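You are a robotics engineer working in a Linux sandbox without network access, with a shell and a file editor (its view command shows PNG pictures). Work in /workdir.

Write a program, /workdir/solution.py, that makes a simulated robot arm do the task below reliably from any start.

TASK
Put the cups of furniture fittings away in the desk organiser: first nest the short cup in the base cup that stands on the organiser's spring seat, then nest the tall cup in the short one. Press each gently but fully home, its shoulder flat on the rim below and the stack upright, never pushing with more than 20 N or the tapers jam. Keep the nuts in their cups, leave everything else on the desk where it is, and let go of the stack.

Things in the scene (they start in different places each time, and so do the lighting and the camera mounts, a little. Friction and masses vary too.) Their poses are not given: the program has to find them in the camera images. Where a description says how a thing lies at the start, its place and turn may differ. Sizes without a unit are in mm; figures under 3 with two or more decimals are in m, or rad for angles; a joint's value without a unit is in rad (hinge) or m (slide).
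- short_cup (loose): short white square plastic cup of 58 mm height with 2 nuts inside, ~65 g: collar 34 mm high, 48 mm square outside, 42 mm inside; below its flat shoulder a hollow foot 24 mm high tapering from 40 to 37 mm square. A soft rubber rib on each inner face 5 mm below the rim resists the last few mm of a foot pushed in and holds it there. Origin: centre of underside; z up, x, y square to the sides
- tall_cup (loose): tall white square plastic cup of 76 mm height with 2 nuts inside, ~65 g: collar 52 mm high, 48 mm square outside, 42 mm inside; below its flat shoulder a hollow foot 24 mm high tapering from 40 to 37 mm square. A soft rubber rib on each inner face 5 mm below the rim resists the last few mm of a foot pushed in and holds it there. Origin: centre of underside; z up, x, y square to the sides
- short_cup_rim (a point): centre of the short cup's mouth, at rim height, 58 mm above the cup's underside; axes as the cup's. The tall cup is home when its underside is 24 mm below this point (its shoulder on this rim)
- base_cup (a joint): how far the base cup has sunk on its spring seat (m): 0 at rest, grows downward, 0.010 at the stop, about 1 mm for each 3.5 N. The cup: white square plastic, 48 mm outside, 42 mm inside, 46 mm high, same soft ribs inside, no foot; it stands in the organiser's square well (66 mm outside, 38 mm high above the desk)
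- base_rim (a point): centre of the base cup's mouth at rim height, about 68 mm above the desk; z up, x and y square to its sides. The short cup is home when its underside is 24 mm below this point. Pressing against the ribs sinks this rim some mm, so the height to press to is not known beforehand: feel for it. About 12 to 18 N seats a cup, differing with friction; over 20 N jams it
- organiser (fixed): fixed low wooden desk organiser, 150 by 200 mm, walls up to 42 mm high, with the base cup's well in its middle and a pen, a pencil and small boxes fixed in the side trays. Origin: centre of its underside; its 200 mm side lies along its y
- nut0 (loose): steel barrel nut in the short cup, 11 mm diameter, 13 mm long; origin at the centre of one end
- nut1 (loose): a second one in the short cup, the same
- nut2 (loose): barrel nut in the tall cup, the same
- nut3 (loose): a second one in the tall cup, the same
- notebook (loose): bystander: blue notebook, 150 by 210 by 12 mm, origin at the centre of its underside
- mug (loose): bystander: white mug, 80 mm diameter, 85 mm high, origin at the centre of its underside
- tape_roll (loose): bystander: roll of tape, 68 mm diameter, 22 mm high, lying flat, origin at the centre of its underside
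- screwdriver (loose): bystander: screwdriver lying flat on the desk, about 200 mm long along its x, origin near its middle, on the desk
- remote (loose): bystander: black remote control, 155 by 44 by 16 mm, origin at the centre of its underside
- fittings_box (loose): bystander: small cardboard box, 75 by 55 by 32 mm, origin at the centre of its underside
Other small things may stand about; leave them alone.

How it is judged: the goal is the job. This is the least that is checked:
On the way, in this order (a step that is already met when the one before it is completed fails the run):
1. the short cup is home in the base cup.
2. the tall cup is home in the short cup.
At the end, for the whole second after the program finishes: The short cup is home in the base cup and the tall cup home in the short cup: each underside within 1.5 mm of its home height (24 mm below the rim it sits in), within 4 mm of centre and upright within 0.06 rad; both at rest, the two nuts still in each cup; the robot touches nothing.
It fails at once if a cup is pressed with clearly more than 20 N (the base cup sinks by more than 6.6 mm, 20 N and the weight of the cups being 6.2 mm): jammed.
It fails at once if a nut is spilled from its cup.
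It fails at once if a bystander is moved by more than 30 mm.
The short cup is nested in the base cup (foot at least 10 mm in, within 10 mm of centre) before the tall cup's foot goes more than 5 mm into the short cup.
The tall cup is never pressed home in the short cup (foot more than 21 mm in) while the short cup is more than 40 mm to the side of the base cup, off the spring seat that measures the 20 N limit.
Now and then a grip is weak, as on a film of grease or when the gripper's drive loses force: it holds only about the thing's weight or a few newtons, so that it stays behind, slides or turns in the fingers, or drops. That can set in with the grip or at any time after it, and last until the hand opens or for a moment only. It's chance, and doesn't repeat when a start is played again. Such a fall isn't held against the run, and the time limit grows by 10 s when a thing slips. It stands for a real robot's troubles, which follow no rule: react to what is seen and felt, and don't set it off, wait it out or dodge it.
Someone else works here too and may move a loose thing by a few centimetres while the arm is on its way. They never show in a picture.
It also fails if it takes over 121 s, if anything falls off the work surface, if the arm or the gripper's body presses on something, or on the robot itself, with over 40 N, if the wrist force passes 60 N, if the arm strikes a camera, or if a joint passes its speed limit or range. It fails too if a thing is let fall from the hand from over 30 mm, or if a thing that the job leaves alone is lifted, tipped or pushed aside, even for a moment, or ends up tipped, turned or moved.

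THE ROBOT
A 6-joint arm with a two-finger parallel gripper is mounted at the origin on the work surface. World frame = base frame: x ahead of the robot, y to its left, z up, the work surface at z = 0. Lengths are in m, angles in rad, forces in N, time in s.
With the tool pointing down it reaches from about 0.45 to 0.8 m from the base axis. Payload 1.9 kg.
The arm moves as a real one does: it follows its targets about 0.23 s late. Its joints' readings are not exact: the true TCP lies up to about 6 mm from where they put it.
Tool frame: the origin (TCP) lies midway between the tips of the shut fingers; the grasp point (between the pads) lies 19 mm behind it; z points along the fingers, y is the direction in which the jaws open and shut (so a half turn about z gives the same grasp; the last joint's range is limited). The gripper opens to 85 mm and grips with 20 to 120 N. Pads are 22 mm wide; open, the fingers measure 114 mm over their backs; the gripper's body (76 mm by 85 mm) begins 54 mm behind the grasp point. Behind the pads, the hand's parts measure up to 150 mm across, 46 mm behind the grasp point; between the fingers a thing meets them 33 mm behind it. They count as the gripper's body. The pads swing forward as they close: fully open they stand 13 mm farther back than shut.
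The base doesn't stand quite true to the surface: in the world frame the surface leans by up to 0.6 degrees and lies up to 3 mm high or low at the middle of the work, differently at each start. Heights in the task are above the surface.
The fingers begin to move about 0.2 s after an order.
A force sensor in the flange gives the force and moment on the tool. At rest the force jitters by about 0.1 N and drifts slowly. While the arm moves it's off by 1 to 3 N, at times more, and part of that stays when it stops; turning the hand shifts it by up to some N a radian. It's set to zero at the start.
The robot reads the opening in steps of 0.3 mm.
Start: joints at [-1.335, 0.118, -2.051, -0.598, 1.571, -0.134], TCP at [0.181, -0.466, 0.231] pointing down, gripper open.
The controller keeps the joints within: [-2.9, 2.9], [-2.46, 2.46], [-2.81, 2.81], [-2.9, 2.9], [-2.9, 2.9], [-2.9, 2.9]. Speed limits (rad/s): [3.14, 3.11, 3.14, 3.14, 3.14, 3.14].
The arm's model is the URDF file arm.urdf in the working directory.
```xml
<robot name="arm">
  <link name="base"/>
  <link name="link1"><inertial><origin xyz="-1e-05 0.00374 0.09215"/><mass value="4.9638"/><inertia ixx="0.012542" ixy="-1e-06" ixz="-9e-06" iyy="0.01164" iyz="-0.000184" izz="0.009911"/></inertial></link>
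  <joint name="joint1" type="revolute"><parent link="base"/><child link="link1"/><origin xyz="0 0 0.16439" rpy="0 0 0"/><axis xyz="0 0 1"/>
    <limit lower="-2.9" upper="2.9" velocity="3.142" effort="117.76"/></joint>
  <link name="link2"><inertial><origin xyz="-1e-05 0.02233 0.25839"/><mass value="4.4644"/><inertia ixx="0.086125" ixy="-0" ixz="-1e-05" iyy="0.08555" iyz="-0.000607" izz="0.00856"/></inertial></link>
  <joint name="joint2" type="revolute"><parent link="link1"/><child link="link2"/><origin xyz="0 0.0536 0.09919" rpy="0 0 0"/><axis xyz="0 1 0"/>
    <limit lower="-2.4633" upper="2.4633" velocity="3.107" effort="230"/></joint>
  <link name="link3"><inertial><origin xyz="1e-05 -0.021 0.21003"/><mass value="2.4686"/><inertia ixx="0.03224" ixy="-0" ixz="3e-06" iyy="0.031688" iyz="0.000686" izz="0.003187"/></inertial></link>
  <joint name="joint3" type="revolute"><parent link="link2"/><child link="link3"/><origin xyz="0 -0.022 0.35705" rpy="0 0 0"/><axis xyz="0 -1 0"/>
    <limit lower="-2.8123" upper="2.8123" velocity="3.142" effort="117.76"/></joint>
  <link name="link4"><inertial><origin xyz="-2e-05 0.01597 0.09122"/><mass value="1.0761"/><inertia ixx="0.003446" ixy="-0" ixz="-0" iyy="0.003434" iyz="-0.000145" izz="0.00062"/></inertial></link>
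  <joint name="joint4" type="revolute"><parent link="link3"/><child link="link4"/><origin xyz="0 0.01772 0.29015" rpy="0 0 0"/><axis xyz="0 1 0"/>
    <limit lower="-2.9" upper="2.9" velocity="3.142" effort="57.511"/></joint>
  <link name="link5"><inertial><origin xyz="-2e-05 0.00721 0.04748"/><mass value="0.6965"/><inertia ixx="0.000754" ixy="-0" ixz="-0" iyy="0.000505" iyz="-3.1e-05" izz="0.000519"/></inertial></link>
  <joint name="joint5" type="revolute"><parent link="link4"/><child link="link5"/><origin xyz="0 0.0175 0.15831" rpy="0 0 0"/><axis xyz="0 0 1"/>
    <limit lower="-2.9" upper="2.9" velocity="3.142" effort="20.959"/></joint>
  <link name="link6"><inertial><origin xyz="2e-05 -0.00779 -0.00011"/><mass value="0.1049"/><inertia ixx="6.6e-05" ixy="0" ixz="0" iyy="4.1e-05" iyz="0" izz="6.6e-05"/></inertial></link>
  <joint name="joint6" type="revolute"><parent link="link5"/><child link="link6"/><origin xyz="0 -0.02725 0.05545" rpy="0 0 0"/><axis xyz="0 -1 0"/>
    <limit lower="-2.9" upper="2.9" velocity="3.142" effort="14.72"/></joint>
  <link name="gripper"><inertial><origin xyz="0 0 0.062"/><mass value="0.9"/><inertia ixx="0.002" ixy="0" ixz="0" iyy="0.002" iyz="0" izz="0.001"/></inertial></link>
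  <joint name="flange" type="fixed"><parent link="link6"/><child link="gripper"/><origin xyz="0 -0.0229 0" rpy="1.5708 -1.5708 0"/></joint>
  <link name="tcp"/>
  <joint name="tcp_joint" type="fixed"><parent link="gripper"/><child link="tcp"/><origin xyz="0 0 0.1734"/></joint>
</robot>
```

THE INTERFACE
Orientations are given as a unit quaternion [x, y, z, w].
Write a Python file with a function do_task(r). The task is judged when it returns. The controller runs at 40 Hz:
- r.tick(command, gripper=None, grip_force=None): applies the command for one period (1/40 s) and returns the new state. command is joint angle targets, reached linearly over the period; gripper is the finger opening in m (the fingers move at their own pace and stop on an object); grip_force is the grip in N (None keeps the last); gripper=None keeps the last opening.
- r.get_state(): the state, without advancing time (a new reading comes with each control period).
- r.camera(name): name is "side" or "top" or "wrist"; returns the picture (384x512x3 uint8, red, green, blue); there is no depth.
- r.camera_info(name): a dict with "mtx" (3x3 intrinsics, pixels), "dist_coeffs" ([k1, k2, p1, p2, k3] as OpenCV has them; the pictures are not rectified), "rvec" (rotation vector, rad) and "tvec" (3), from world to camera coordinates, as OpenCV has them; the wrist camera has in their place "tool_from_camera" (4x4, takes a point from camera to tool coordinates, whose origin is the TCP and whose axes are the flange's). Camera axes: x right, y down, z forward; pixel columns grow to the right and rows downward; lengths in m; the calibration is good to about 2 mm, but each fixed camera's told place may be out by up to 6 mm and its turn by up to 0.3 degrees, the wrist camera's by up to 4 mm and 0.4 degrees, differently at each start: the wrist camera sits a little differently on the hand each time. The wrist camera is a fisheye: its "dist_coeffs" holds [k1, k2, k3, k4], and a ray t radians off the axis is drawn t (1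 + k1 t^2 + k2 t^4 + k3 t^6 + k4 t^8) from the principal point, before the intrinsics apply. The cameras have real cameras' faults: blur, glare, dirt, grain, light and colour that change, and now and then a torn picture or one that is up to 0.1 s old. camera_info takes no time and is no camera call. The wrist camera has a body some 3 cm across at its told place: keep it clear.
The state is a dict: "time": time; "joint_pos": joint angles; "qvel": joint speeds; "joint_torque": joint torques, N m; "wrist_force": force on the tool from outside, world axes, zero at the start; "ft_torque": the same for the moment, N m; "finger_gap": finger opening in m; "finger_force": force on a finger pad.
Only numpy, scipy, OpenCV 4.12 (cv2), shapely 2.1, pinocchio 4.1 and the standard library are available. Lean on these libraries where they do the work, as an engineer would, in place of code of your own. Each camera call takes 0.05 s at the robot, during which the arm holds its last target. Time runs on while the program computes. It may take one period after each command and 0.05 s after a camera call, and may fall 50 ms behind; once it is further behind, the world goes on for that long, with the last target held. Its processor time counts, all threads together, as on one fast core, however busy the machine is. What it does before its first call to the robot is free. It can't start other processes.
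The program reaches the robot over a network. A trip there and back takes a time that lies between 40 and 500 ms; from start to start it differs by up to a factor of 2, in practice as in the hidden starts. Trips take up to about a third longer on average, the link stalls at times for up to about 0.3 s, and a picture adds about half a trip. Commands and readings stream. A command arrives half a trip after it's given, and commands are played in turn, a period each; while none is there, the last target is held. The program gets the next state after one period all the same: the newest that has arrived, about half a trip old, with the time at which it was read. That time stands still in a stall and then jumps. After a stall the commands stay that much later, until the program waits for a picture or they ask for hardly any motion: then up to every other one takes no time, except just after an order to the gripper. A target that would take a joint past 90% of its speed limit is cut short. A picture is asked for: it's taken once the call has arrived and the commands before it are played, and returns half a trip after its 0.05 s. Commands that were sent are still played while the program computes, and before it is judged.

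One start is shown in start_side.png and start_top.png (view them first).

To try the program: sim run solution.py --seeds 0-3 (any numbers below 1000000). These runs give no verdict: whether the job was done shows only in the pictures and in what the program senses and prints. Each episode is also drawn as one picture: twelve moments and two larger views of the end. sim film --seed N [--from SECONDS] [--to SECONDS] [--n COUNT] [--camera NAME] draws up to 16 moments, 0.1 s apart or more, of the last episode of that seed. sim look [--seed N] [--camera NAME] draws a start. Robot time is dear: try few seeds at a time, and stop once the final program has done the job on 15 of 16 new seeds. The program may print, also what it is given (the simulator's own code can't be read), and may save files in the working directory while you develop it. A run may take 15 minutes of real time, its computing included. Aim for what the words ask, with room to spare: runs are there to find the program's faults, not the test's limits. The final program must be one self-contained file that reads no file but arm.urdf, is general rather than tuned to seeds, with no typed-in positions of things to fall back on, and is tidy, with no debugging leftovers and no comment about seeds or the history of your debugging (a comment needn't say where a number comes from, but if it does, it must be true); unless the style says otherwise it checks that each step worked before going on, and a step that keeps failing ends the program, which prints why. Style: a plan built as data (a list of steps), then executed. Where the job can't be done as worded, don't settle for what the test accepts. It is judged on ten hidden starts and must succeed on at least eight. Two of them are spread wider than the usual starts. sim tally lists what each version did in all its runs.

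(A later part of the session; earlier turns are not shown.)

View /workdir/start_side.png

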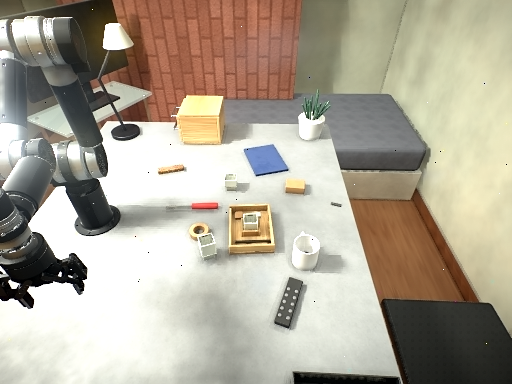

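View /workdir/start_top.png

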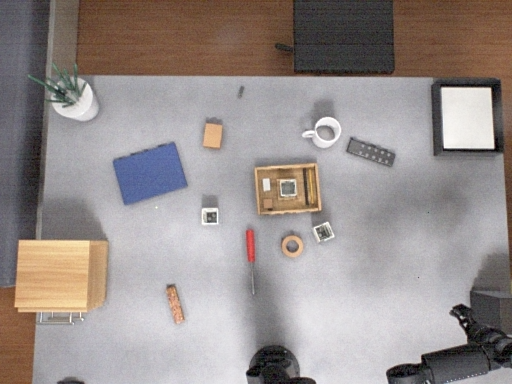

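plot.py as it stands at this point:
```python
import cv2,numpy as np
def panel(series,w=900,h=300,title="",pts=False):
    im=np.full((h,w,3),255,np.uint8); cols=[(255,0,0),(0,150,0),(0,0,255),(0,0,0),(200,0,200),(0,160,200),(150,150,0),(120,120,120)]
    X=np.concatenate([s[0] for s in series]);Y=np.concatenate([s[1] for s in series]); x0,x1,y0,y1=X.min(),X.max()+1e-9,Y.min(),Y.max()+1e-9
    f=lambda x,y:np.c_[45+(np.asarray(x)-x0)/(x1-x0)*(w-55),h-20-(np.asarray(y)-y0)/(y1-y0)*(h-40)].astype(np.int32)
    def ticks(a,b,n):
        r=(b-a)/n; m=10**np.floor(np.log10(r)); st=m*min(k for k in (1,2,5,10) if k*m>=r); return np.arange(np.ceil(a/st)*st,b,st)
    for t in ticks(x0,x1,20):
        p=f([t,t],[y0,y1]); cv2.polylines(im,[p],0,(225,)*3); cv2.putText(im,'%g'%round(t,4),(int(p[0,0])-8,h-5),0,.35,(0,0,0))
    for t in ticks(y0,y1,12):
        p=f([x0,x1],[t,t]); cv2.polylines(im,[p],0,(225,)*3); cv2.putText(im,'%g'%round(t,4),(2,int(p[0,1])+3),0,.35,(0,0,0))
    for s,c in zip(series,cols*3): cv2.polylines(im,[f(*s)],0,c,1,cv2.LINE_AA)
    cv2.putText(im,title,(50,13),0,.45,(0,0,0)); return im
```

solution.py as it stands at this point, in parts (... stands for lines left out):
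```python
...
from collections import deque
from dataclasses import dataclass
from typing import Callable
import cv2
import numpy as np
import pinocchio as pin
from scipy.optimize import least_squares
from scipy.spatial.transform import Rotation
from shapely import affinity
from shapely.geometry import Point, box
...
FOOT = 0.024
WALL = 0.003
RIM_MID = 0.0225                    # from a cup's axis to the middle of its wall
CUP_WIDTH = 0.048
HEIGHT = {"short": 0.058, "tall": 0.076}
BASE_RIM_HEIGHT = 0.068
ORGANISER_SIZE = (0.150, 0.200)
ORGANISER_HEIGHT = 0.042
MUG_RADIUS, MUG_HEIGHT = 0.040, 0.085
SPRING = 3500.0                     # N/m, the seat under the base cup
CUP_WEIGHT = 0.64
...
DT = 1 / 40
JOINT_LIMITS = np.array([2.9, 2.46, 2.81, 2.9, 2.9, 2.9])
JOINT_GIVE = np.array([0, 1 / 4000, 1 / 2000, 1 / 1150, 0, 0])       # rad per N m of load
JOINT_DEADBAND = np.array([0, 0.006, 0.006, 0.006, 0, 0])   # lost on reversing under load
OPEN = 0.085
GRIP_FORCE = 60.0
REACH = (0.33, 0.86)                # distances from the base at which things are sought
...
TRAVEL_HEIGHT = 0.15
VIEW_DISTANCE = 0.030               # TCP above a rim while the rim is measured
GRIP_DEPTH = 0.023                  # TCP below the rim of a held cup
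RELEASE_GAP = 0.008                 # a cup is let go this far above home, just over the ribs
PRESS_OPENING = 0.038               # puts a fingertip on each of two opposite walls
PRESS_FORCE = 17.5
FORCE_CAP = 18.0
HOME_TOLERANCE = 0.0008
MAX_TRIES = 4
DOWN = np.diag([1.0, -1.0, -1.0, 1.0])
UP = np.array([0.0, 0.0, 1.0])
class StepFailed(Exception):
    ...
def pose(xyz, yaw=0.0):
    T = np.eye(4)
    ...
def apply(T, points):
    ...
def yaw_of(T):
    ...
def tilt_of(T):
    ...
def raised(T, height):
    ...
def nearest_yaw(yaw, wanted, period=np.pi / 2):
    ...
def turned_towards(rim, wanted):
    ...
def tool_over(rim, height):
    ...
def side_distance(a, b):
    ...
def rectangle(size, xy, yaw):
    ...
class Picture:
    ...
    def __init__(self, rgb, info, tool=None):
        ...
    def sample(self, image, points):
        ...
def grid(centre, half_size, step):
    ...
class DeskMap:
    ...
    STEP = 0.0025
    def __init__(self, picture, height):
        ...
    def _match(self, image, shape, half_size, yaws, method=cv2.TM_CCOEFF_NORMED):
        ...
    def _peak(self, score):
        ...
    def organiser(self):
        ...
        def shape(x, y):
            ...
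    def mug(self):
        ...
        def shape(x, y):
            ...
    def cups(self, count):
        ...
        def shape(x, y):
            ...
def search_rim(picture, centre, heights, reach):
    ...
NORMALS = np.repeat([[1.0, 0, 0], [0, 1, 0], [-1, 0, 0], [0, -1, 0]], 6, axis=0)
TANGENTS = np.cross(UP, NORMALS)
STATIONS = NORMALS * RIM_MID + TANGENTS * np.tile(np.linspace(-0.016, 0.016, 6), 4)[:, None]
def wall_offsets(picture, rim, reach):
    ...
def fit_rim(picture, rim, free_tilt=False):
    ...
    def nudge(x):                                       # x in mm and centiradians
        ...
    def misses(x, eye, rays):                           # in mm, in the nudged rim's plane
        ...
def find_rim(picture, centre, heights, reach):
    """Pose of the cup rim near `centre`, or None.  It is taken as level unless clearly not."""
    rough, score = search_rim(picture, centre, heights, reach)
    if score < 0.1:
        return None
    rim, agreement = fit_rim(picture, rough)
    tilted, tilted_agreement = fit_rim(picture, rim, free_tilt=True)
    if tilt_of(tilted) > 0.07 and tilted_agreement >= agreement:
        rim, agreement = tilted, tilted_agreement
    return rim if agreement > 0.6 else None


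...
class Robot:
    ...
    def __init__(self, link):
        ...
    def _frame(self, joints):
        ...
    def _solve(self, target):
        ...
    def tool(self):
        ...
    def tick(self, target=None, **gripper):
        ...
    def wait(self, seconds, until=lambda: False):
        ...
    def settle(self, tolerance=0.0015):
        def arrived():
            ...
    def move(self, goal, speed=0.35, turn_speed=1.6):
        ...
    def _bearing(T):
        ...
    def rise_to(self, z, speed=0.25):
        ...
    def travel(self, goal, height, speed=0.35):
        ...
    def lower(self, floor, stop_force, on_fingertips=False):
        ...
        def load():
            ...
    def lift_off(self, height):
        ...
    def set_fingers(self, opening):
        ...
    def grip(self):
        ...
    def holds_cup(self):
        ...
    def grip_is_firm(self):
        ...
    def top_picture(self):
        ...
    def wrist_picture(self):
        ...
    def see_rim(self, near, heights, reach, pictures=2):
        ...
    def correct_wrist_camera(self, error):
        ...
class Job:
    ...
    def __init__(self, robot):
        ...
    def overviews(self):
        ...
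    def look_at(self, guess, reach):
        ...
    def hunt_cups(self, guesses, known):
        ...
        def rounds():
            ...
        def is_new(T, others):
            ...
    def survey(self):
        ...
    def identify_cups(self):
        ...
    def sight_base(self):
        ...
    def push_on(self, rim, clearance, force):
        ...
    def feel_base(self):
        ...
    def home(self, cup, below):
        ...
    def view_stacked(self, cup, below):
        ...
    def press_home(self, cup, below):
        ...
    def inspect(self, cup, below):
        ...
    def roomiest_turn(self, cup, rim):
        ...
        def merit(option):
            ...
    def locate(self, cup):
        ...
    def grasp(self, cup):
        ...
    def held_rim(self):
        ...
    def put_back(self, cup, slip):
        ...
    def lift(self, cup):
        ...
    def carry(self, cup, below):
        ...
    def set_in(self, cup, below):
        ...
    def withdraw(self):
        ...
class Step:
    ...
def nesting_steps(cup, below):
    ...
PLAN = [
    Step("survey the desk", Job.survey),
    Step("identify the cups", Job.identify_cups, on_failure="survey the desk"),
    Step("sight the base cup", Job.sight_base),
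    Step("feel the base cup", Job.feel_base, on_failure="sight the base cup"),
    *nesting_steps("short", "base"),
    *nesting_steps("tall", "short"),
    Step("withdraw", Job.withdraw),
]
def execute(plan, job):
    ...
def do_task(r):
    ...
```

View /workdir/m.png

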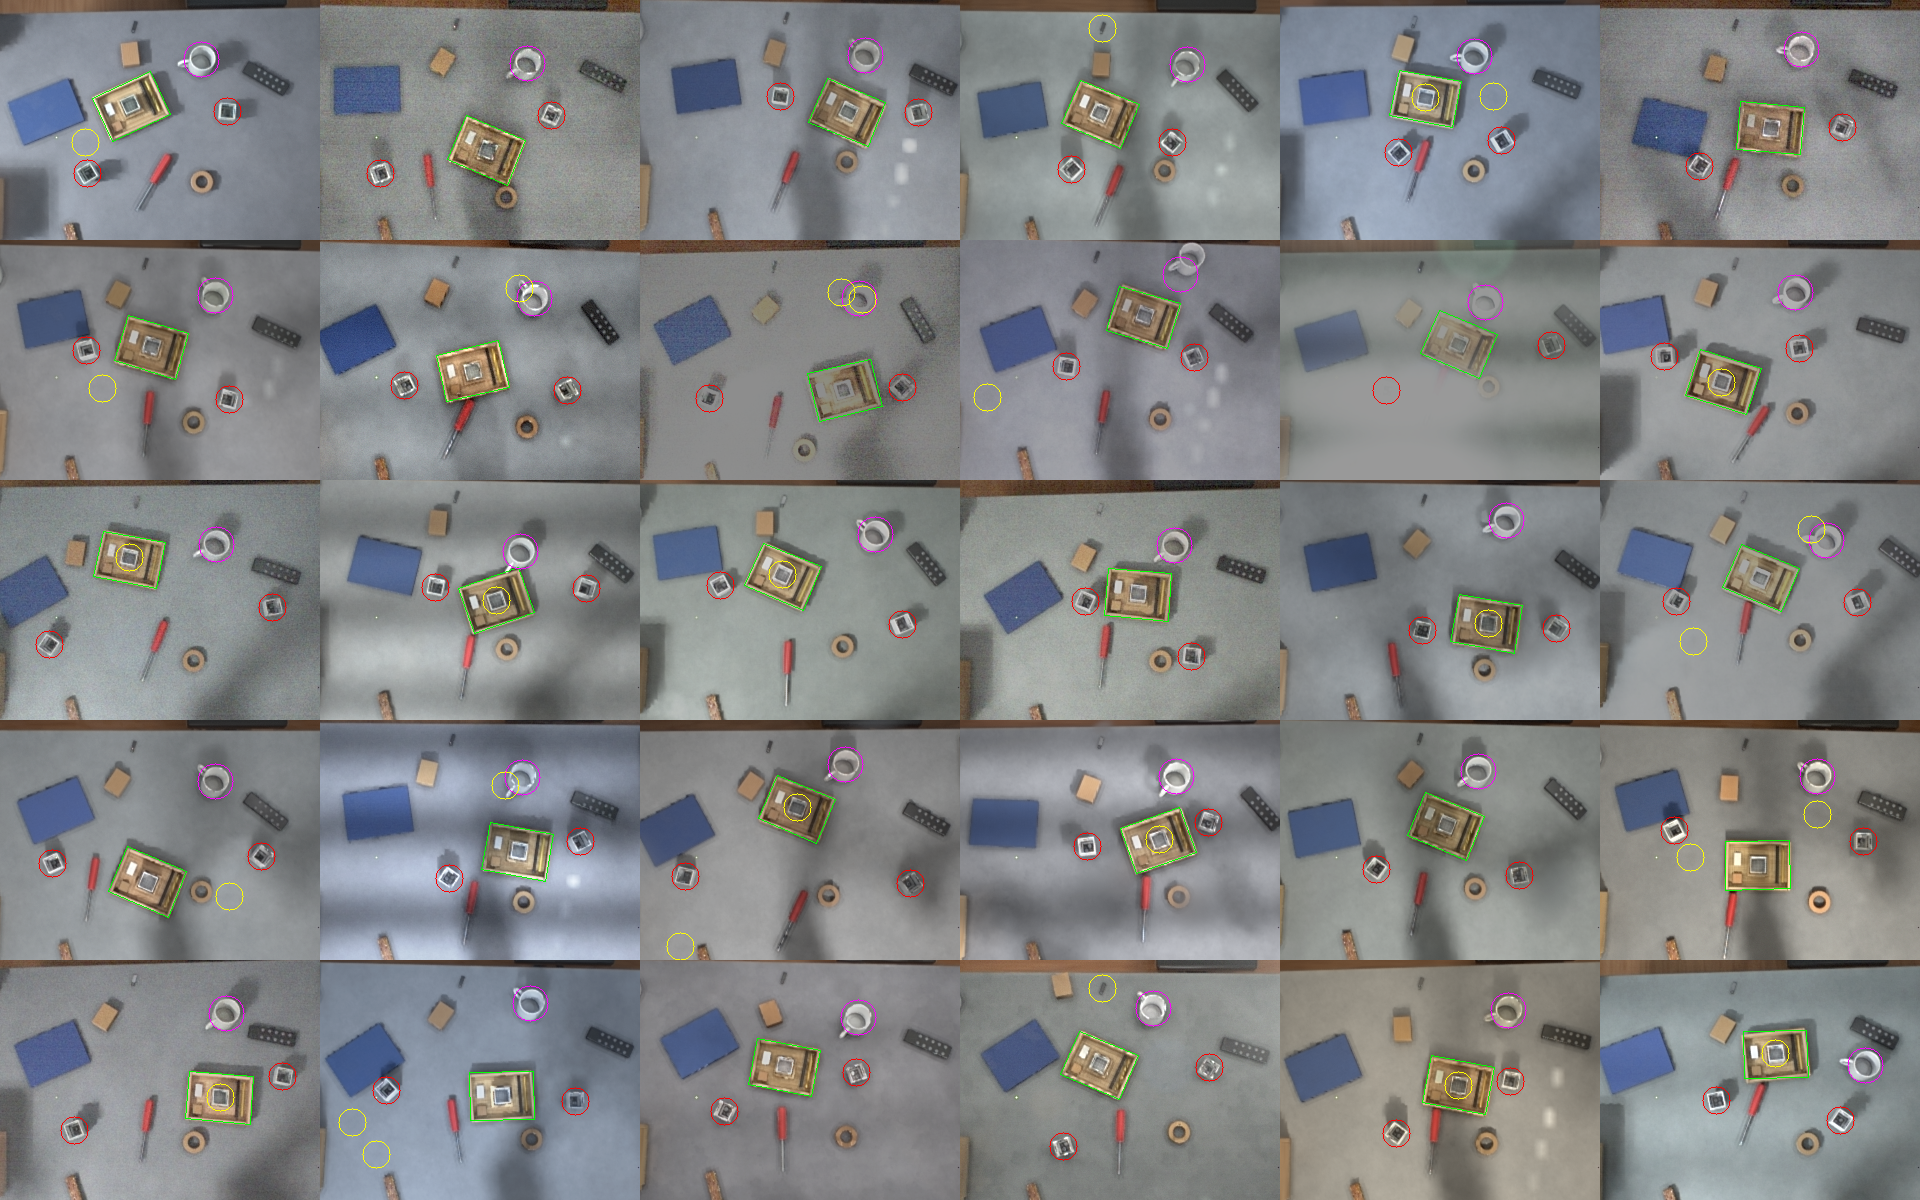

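```bash
cd /workdir; python3 - <<'E'
s=open('solution.py').read()
s=s.replace("if tilt_of(tilted) > 0.07 and tilted_agreement >= agreement:","if tilted_agreement > agreement + 0.25:")
open('solution.py','w').write(s)
E
cat > dbg.py <<'E'
import sys; sys.path.insert(0,"/workdir")
import numpy as np, pickle, os, types
S=types.ModuleType("S"); sys.modules["S"]=S; exec(open("/workdir/solution.py").read(),S.__dict__)
np.set_printoptions(precision=2,suppress=True,linewidth=200)
def do_task(r):
    out={"log":[],"shots":[],"marks":[]}
    t0=S.Robot.tick
    def tick(s,*a,**k):
        t0(s,*a,**k); out["log"].append((s.target[:3,3].copy(),s.tool()[:3,3],s.state))
    S.Robot.tick=tick
    f0=S.find_rim
    def fr(p,c,h,reach,*a,**k):
        R=f0(p,c,h,reach,*a,**k); t=out["log"][-1][2]["time"]
        out["shots"].append((p.rgb.astype(np.uint8),p.tool,dict(rb.wrist_info),c,h,reach,R,t))
        print("        rim",None if R is None else (R[:3,3]*1e3,round(float(np.degrees(S.yaw_of(R))%90),1),round(float(S.tilt_of(R)),3),(np.linalg.inv(p.tool)@R)[:3,3]*1e3))
        return R
    S.find_rim=fr
    p0=S.Job.push_on
    def po(s,*a):
        i=len(out["log"])
        try: return p0(s,*a)
        finally: out["marks"].append((i,len(out["log"])))
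    S.Job.push_on=po
    c0=S.Robot.correct_wrist_camera
    def cw(s,e): print("        cam err",e*1e3); c0(s,e)
    S.Robot.correct_wrist_camera=cw
    rb=S.Robot(r)
    if os.path.exists("/workdir/hook.py"): exec(open("/workdir/hook.py").read(),{"S":S,"rb":rb,"np":np,"out":out})
    try: S.execute(S.PLAN,S.Job(rb))
    finally:
        n=f"d/r_{len(os.listdir('d'))}.pkl"; print(n); pickle.dump(out,open(n,"wb"))
E
cat > show.py <<'E'
from plot import *; import pickle,sys; import solution as S
d=pickle.load(open(sys.argv[1],'rb'));L=d['log']
t=np.array([l[2]['time'] for l in L]); c=np.array([l[0] for l in L])*1e3; m=np.array([l[1] for l in L])*1e3; F=np.array([l[2]['wrist_force'] for l in L]); g=np.array([[l[2]['finger_gap']*1e3,l[2]['finger_force']] for l in L])
cols=[]; W=1800//max(len(d['marks']),1)
for a,b in d['marks']:
    b=min(b+25,len(L)); k=a+np.argmax(g[a:b,1]>0.05); a=max(a,k-40); s=slice(a,b); f=F-F[a:a+10].mean(0); p=a+np.argmax(g[s,1]); h=m[p,2]+2*g[p,1]/3.5
    cols.append(np.vstack([panel([(t[s],f[s,i]) for i in range(3)]+[(t[s],2*g[s,1])],W,280),panel([(t[s],(m-c)[s,i]) for i in range(3)],W,200),panel([(np.clip(h-m[s,2],-8,9),2*g[s,1]),(np.array([0,5.2]),np.array([0,5.2])*3.5)],W,380,'h %.2f'%h)]))
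top=np.hstack(cols) if cols else np.zeros((1,1800,3),np.uint8); W=top.shape[1]
cv2.imwrite('m.png',np.vstack([top,panel([(t,F[:,i]) for i in range(3)],W,220),panel([(t,g[:,0]),(t,g[:,1]),(t,m[:,2]/2)],W,200)]))
ims=[]
for im,T,info,cc,h,reach,R,tt in d['shots']:
    v=np.clip(im*(250/np.percentile(im,99.7)),0,255).astype(np.uint8)[...,::-1].copy(); p=S.Picture(im,info,T)
    if R is not None:
        P=S.apply(p.from_world@R,S.STATIONS); uv=cv2.fisheye.distortPoints((P[:,:2]/P[:,2:])[None],p.matrix,p.distortion)[0]
        for u in uv: cv2.circle(v,tuple(u.round().astype(int)),1,(0,0,255),-1)
    v=v[70:370,106:406].copy(); cv2.putText(v,'%.1f'%tt,(5,15),0,.5,(0,255,255)); ims.append(v)
ims+=[ims[0]*0]*(-len(ims)%6)
cv2.imwrite('m1.png',np.vstack([np.hstack(ims[i:i+6]) for i in range(0,len(ims),6)]))
E
sim run dbg.py --seeds 3; python3 show.py d/r_6.pkl
```

View /workdir/m.png

```text
seed 3: ran (80.45 s, 0.68 s of it while the program computed)
  peaks (forces smoothed over 0.04 s; joint_speed as a share of its limit): {'wrist_N': 17.92, 'joint_speed': 0.61}
  printed:
      0.0 s  survey the desk
      0.0 s  identify the cups
            rim (array([ 573.14, -302.79,   68.28]), 13.9, 0.0, array([-0.48, -5.08, 81.75]))
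            rim (array([620.13, 120.33,  52.49]), 82.8, 0.0, array([-0.26, -2.98, 97.53]))
      6.8 s  sight the base cup
            rim (array([571.98, -90.06,  61.78]), 65.1, 0.0, array([ 1.  , -3.82, 46.36]))
            rim (array([573.96, -90.52,  62.45]), 65.1, 0.0, array([ 1.99, -0.43, 29.33]))
            cam err [ 0.79 -1.19  0.  ]
     12.7 s  feel the base cup
            cam err [-0.   -0.   -2.67]
     17.7 s  locate the short cup
            rim (array([619.18, 119.12,  49.88]), 82.9, 0.0, array([ -0.8 ,   1.22, 100.14]))
     21.4 s  grasp the short cup
            rim (array([619.87, 118.12,  50.03]), 82.8, 0.0, array([ 0.94,  1.44, 11.93]))
     27.1 s  lift the short cup
            rim (array([619.96, 117.66,  61.19]), 82.6, 0.0, array([ -0.43,   0.59, -21.75]))
     28.5 s  carry the short cup
     30.8 s  set the short cup in
            rim (array([572.62, -91.81, 139.77]), 65.0, 0.0, array([  0.14,   0.66, -23.18]))
     37.3 s  check that the short cup sits in the base cup
            rim (array([572.79, -91.42,  98.24]), 65.0, 0.0, array([ 0.34,  0.79, 29.28]))
     39.1 s  press the short cup home
      pressed with 17.8 N; +0.50 mm from home
     47.3 s  inspect the short cup
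            rim (array([573.1 , -91.61,  95.33]), 65.1, 0.0, array([ 0.5 ,  0.06, 32.13]))
      seen 0.5 mm off centre, +1.7 mm from home
     48.8 s  locate the tall cup
            rim (array([ 572.3 , -304.53,   65.35]), 13.9, 0.0, array([-1.28,  1.54, 84.71]))
     51.5 s  grasp the tall cup
            rim (array([ 573.04, -304.65,   65.81]), 13.9, 0.0, array([ 0.63,  0.28, 11.67]))
     57.1 s  lift the tall cup
            rim (array([ 572.87, -304.69,   76.63]), 14.1, 0.0, array([  0.04,   0.45, -22.33]))
     58.5 s  carry the tall cup
     60.9 s  set the tall cup in
            rim (array([573.25, -92.53, 193.39]), 65.3, 0.0, array([  0.49,   0.66, -23.27]))
     66.3 s  check that the tall cup sits in the short cup
            rim (array([572.84, -91.52, 150.41]), 65.0, 0.0, array([-0.04,  0.75, 30.66]))
     68.2 s  press the tall cup home
      pressed with 17.5 N; -0.64 mm from home
     76.5 s  inspect the tall cup
            rim (array([573.09, -91.77, 147.36]), 65.0, 0.0, array([ 0.1 ,  0.1 , 33.62]))
      seen 0.2 mm off centre, +0.2 mm from home
     77.9 s  withdraw
    Done: both cups are home.
    d/r_6.pkl
seed 3 drawn, picture: /workdir/pics/film_7_3.png
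1 run
```

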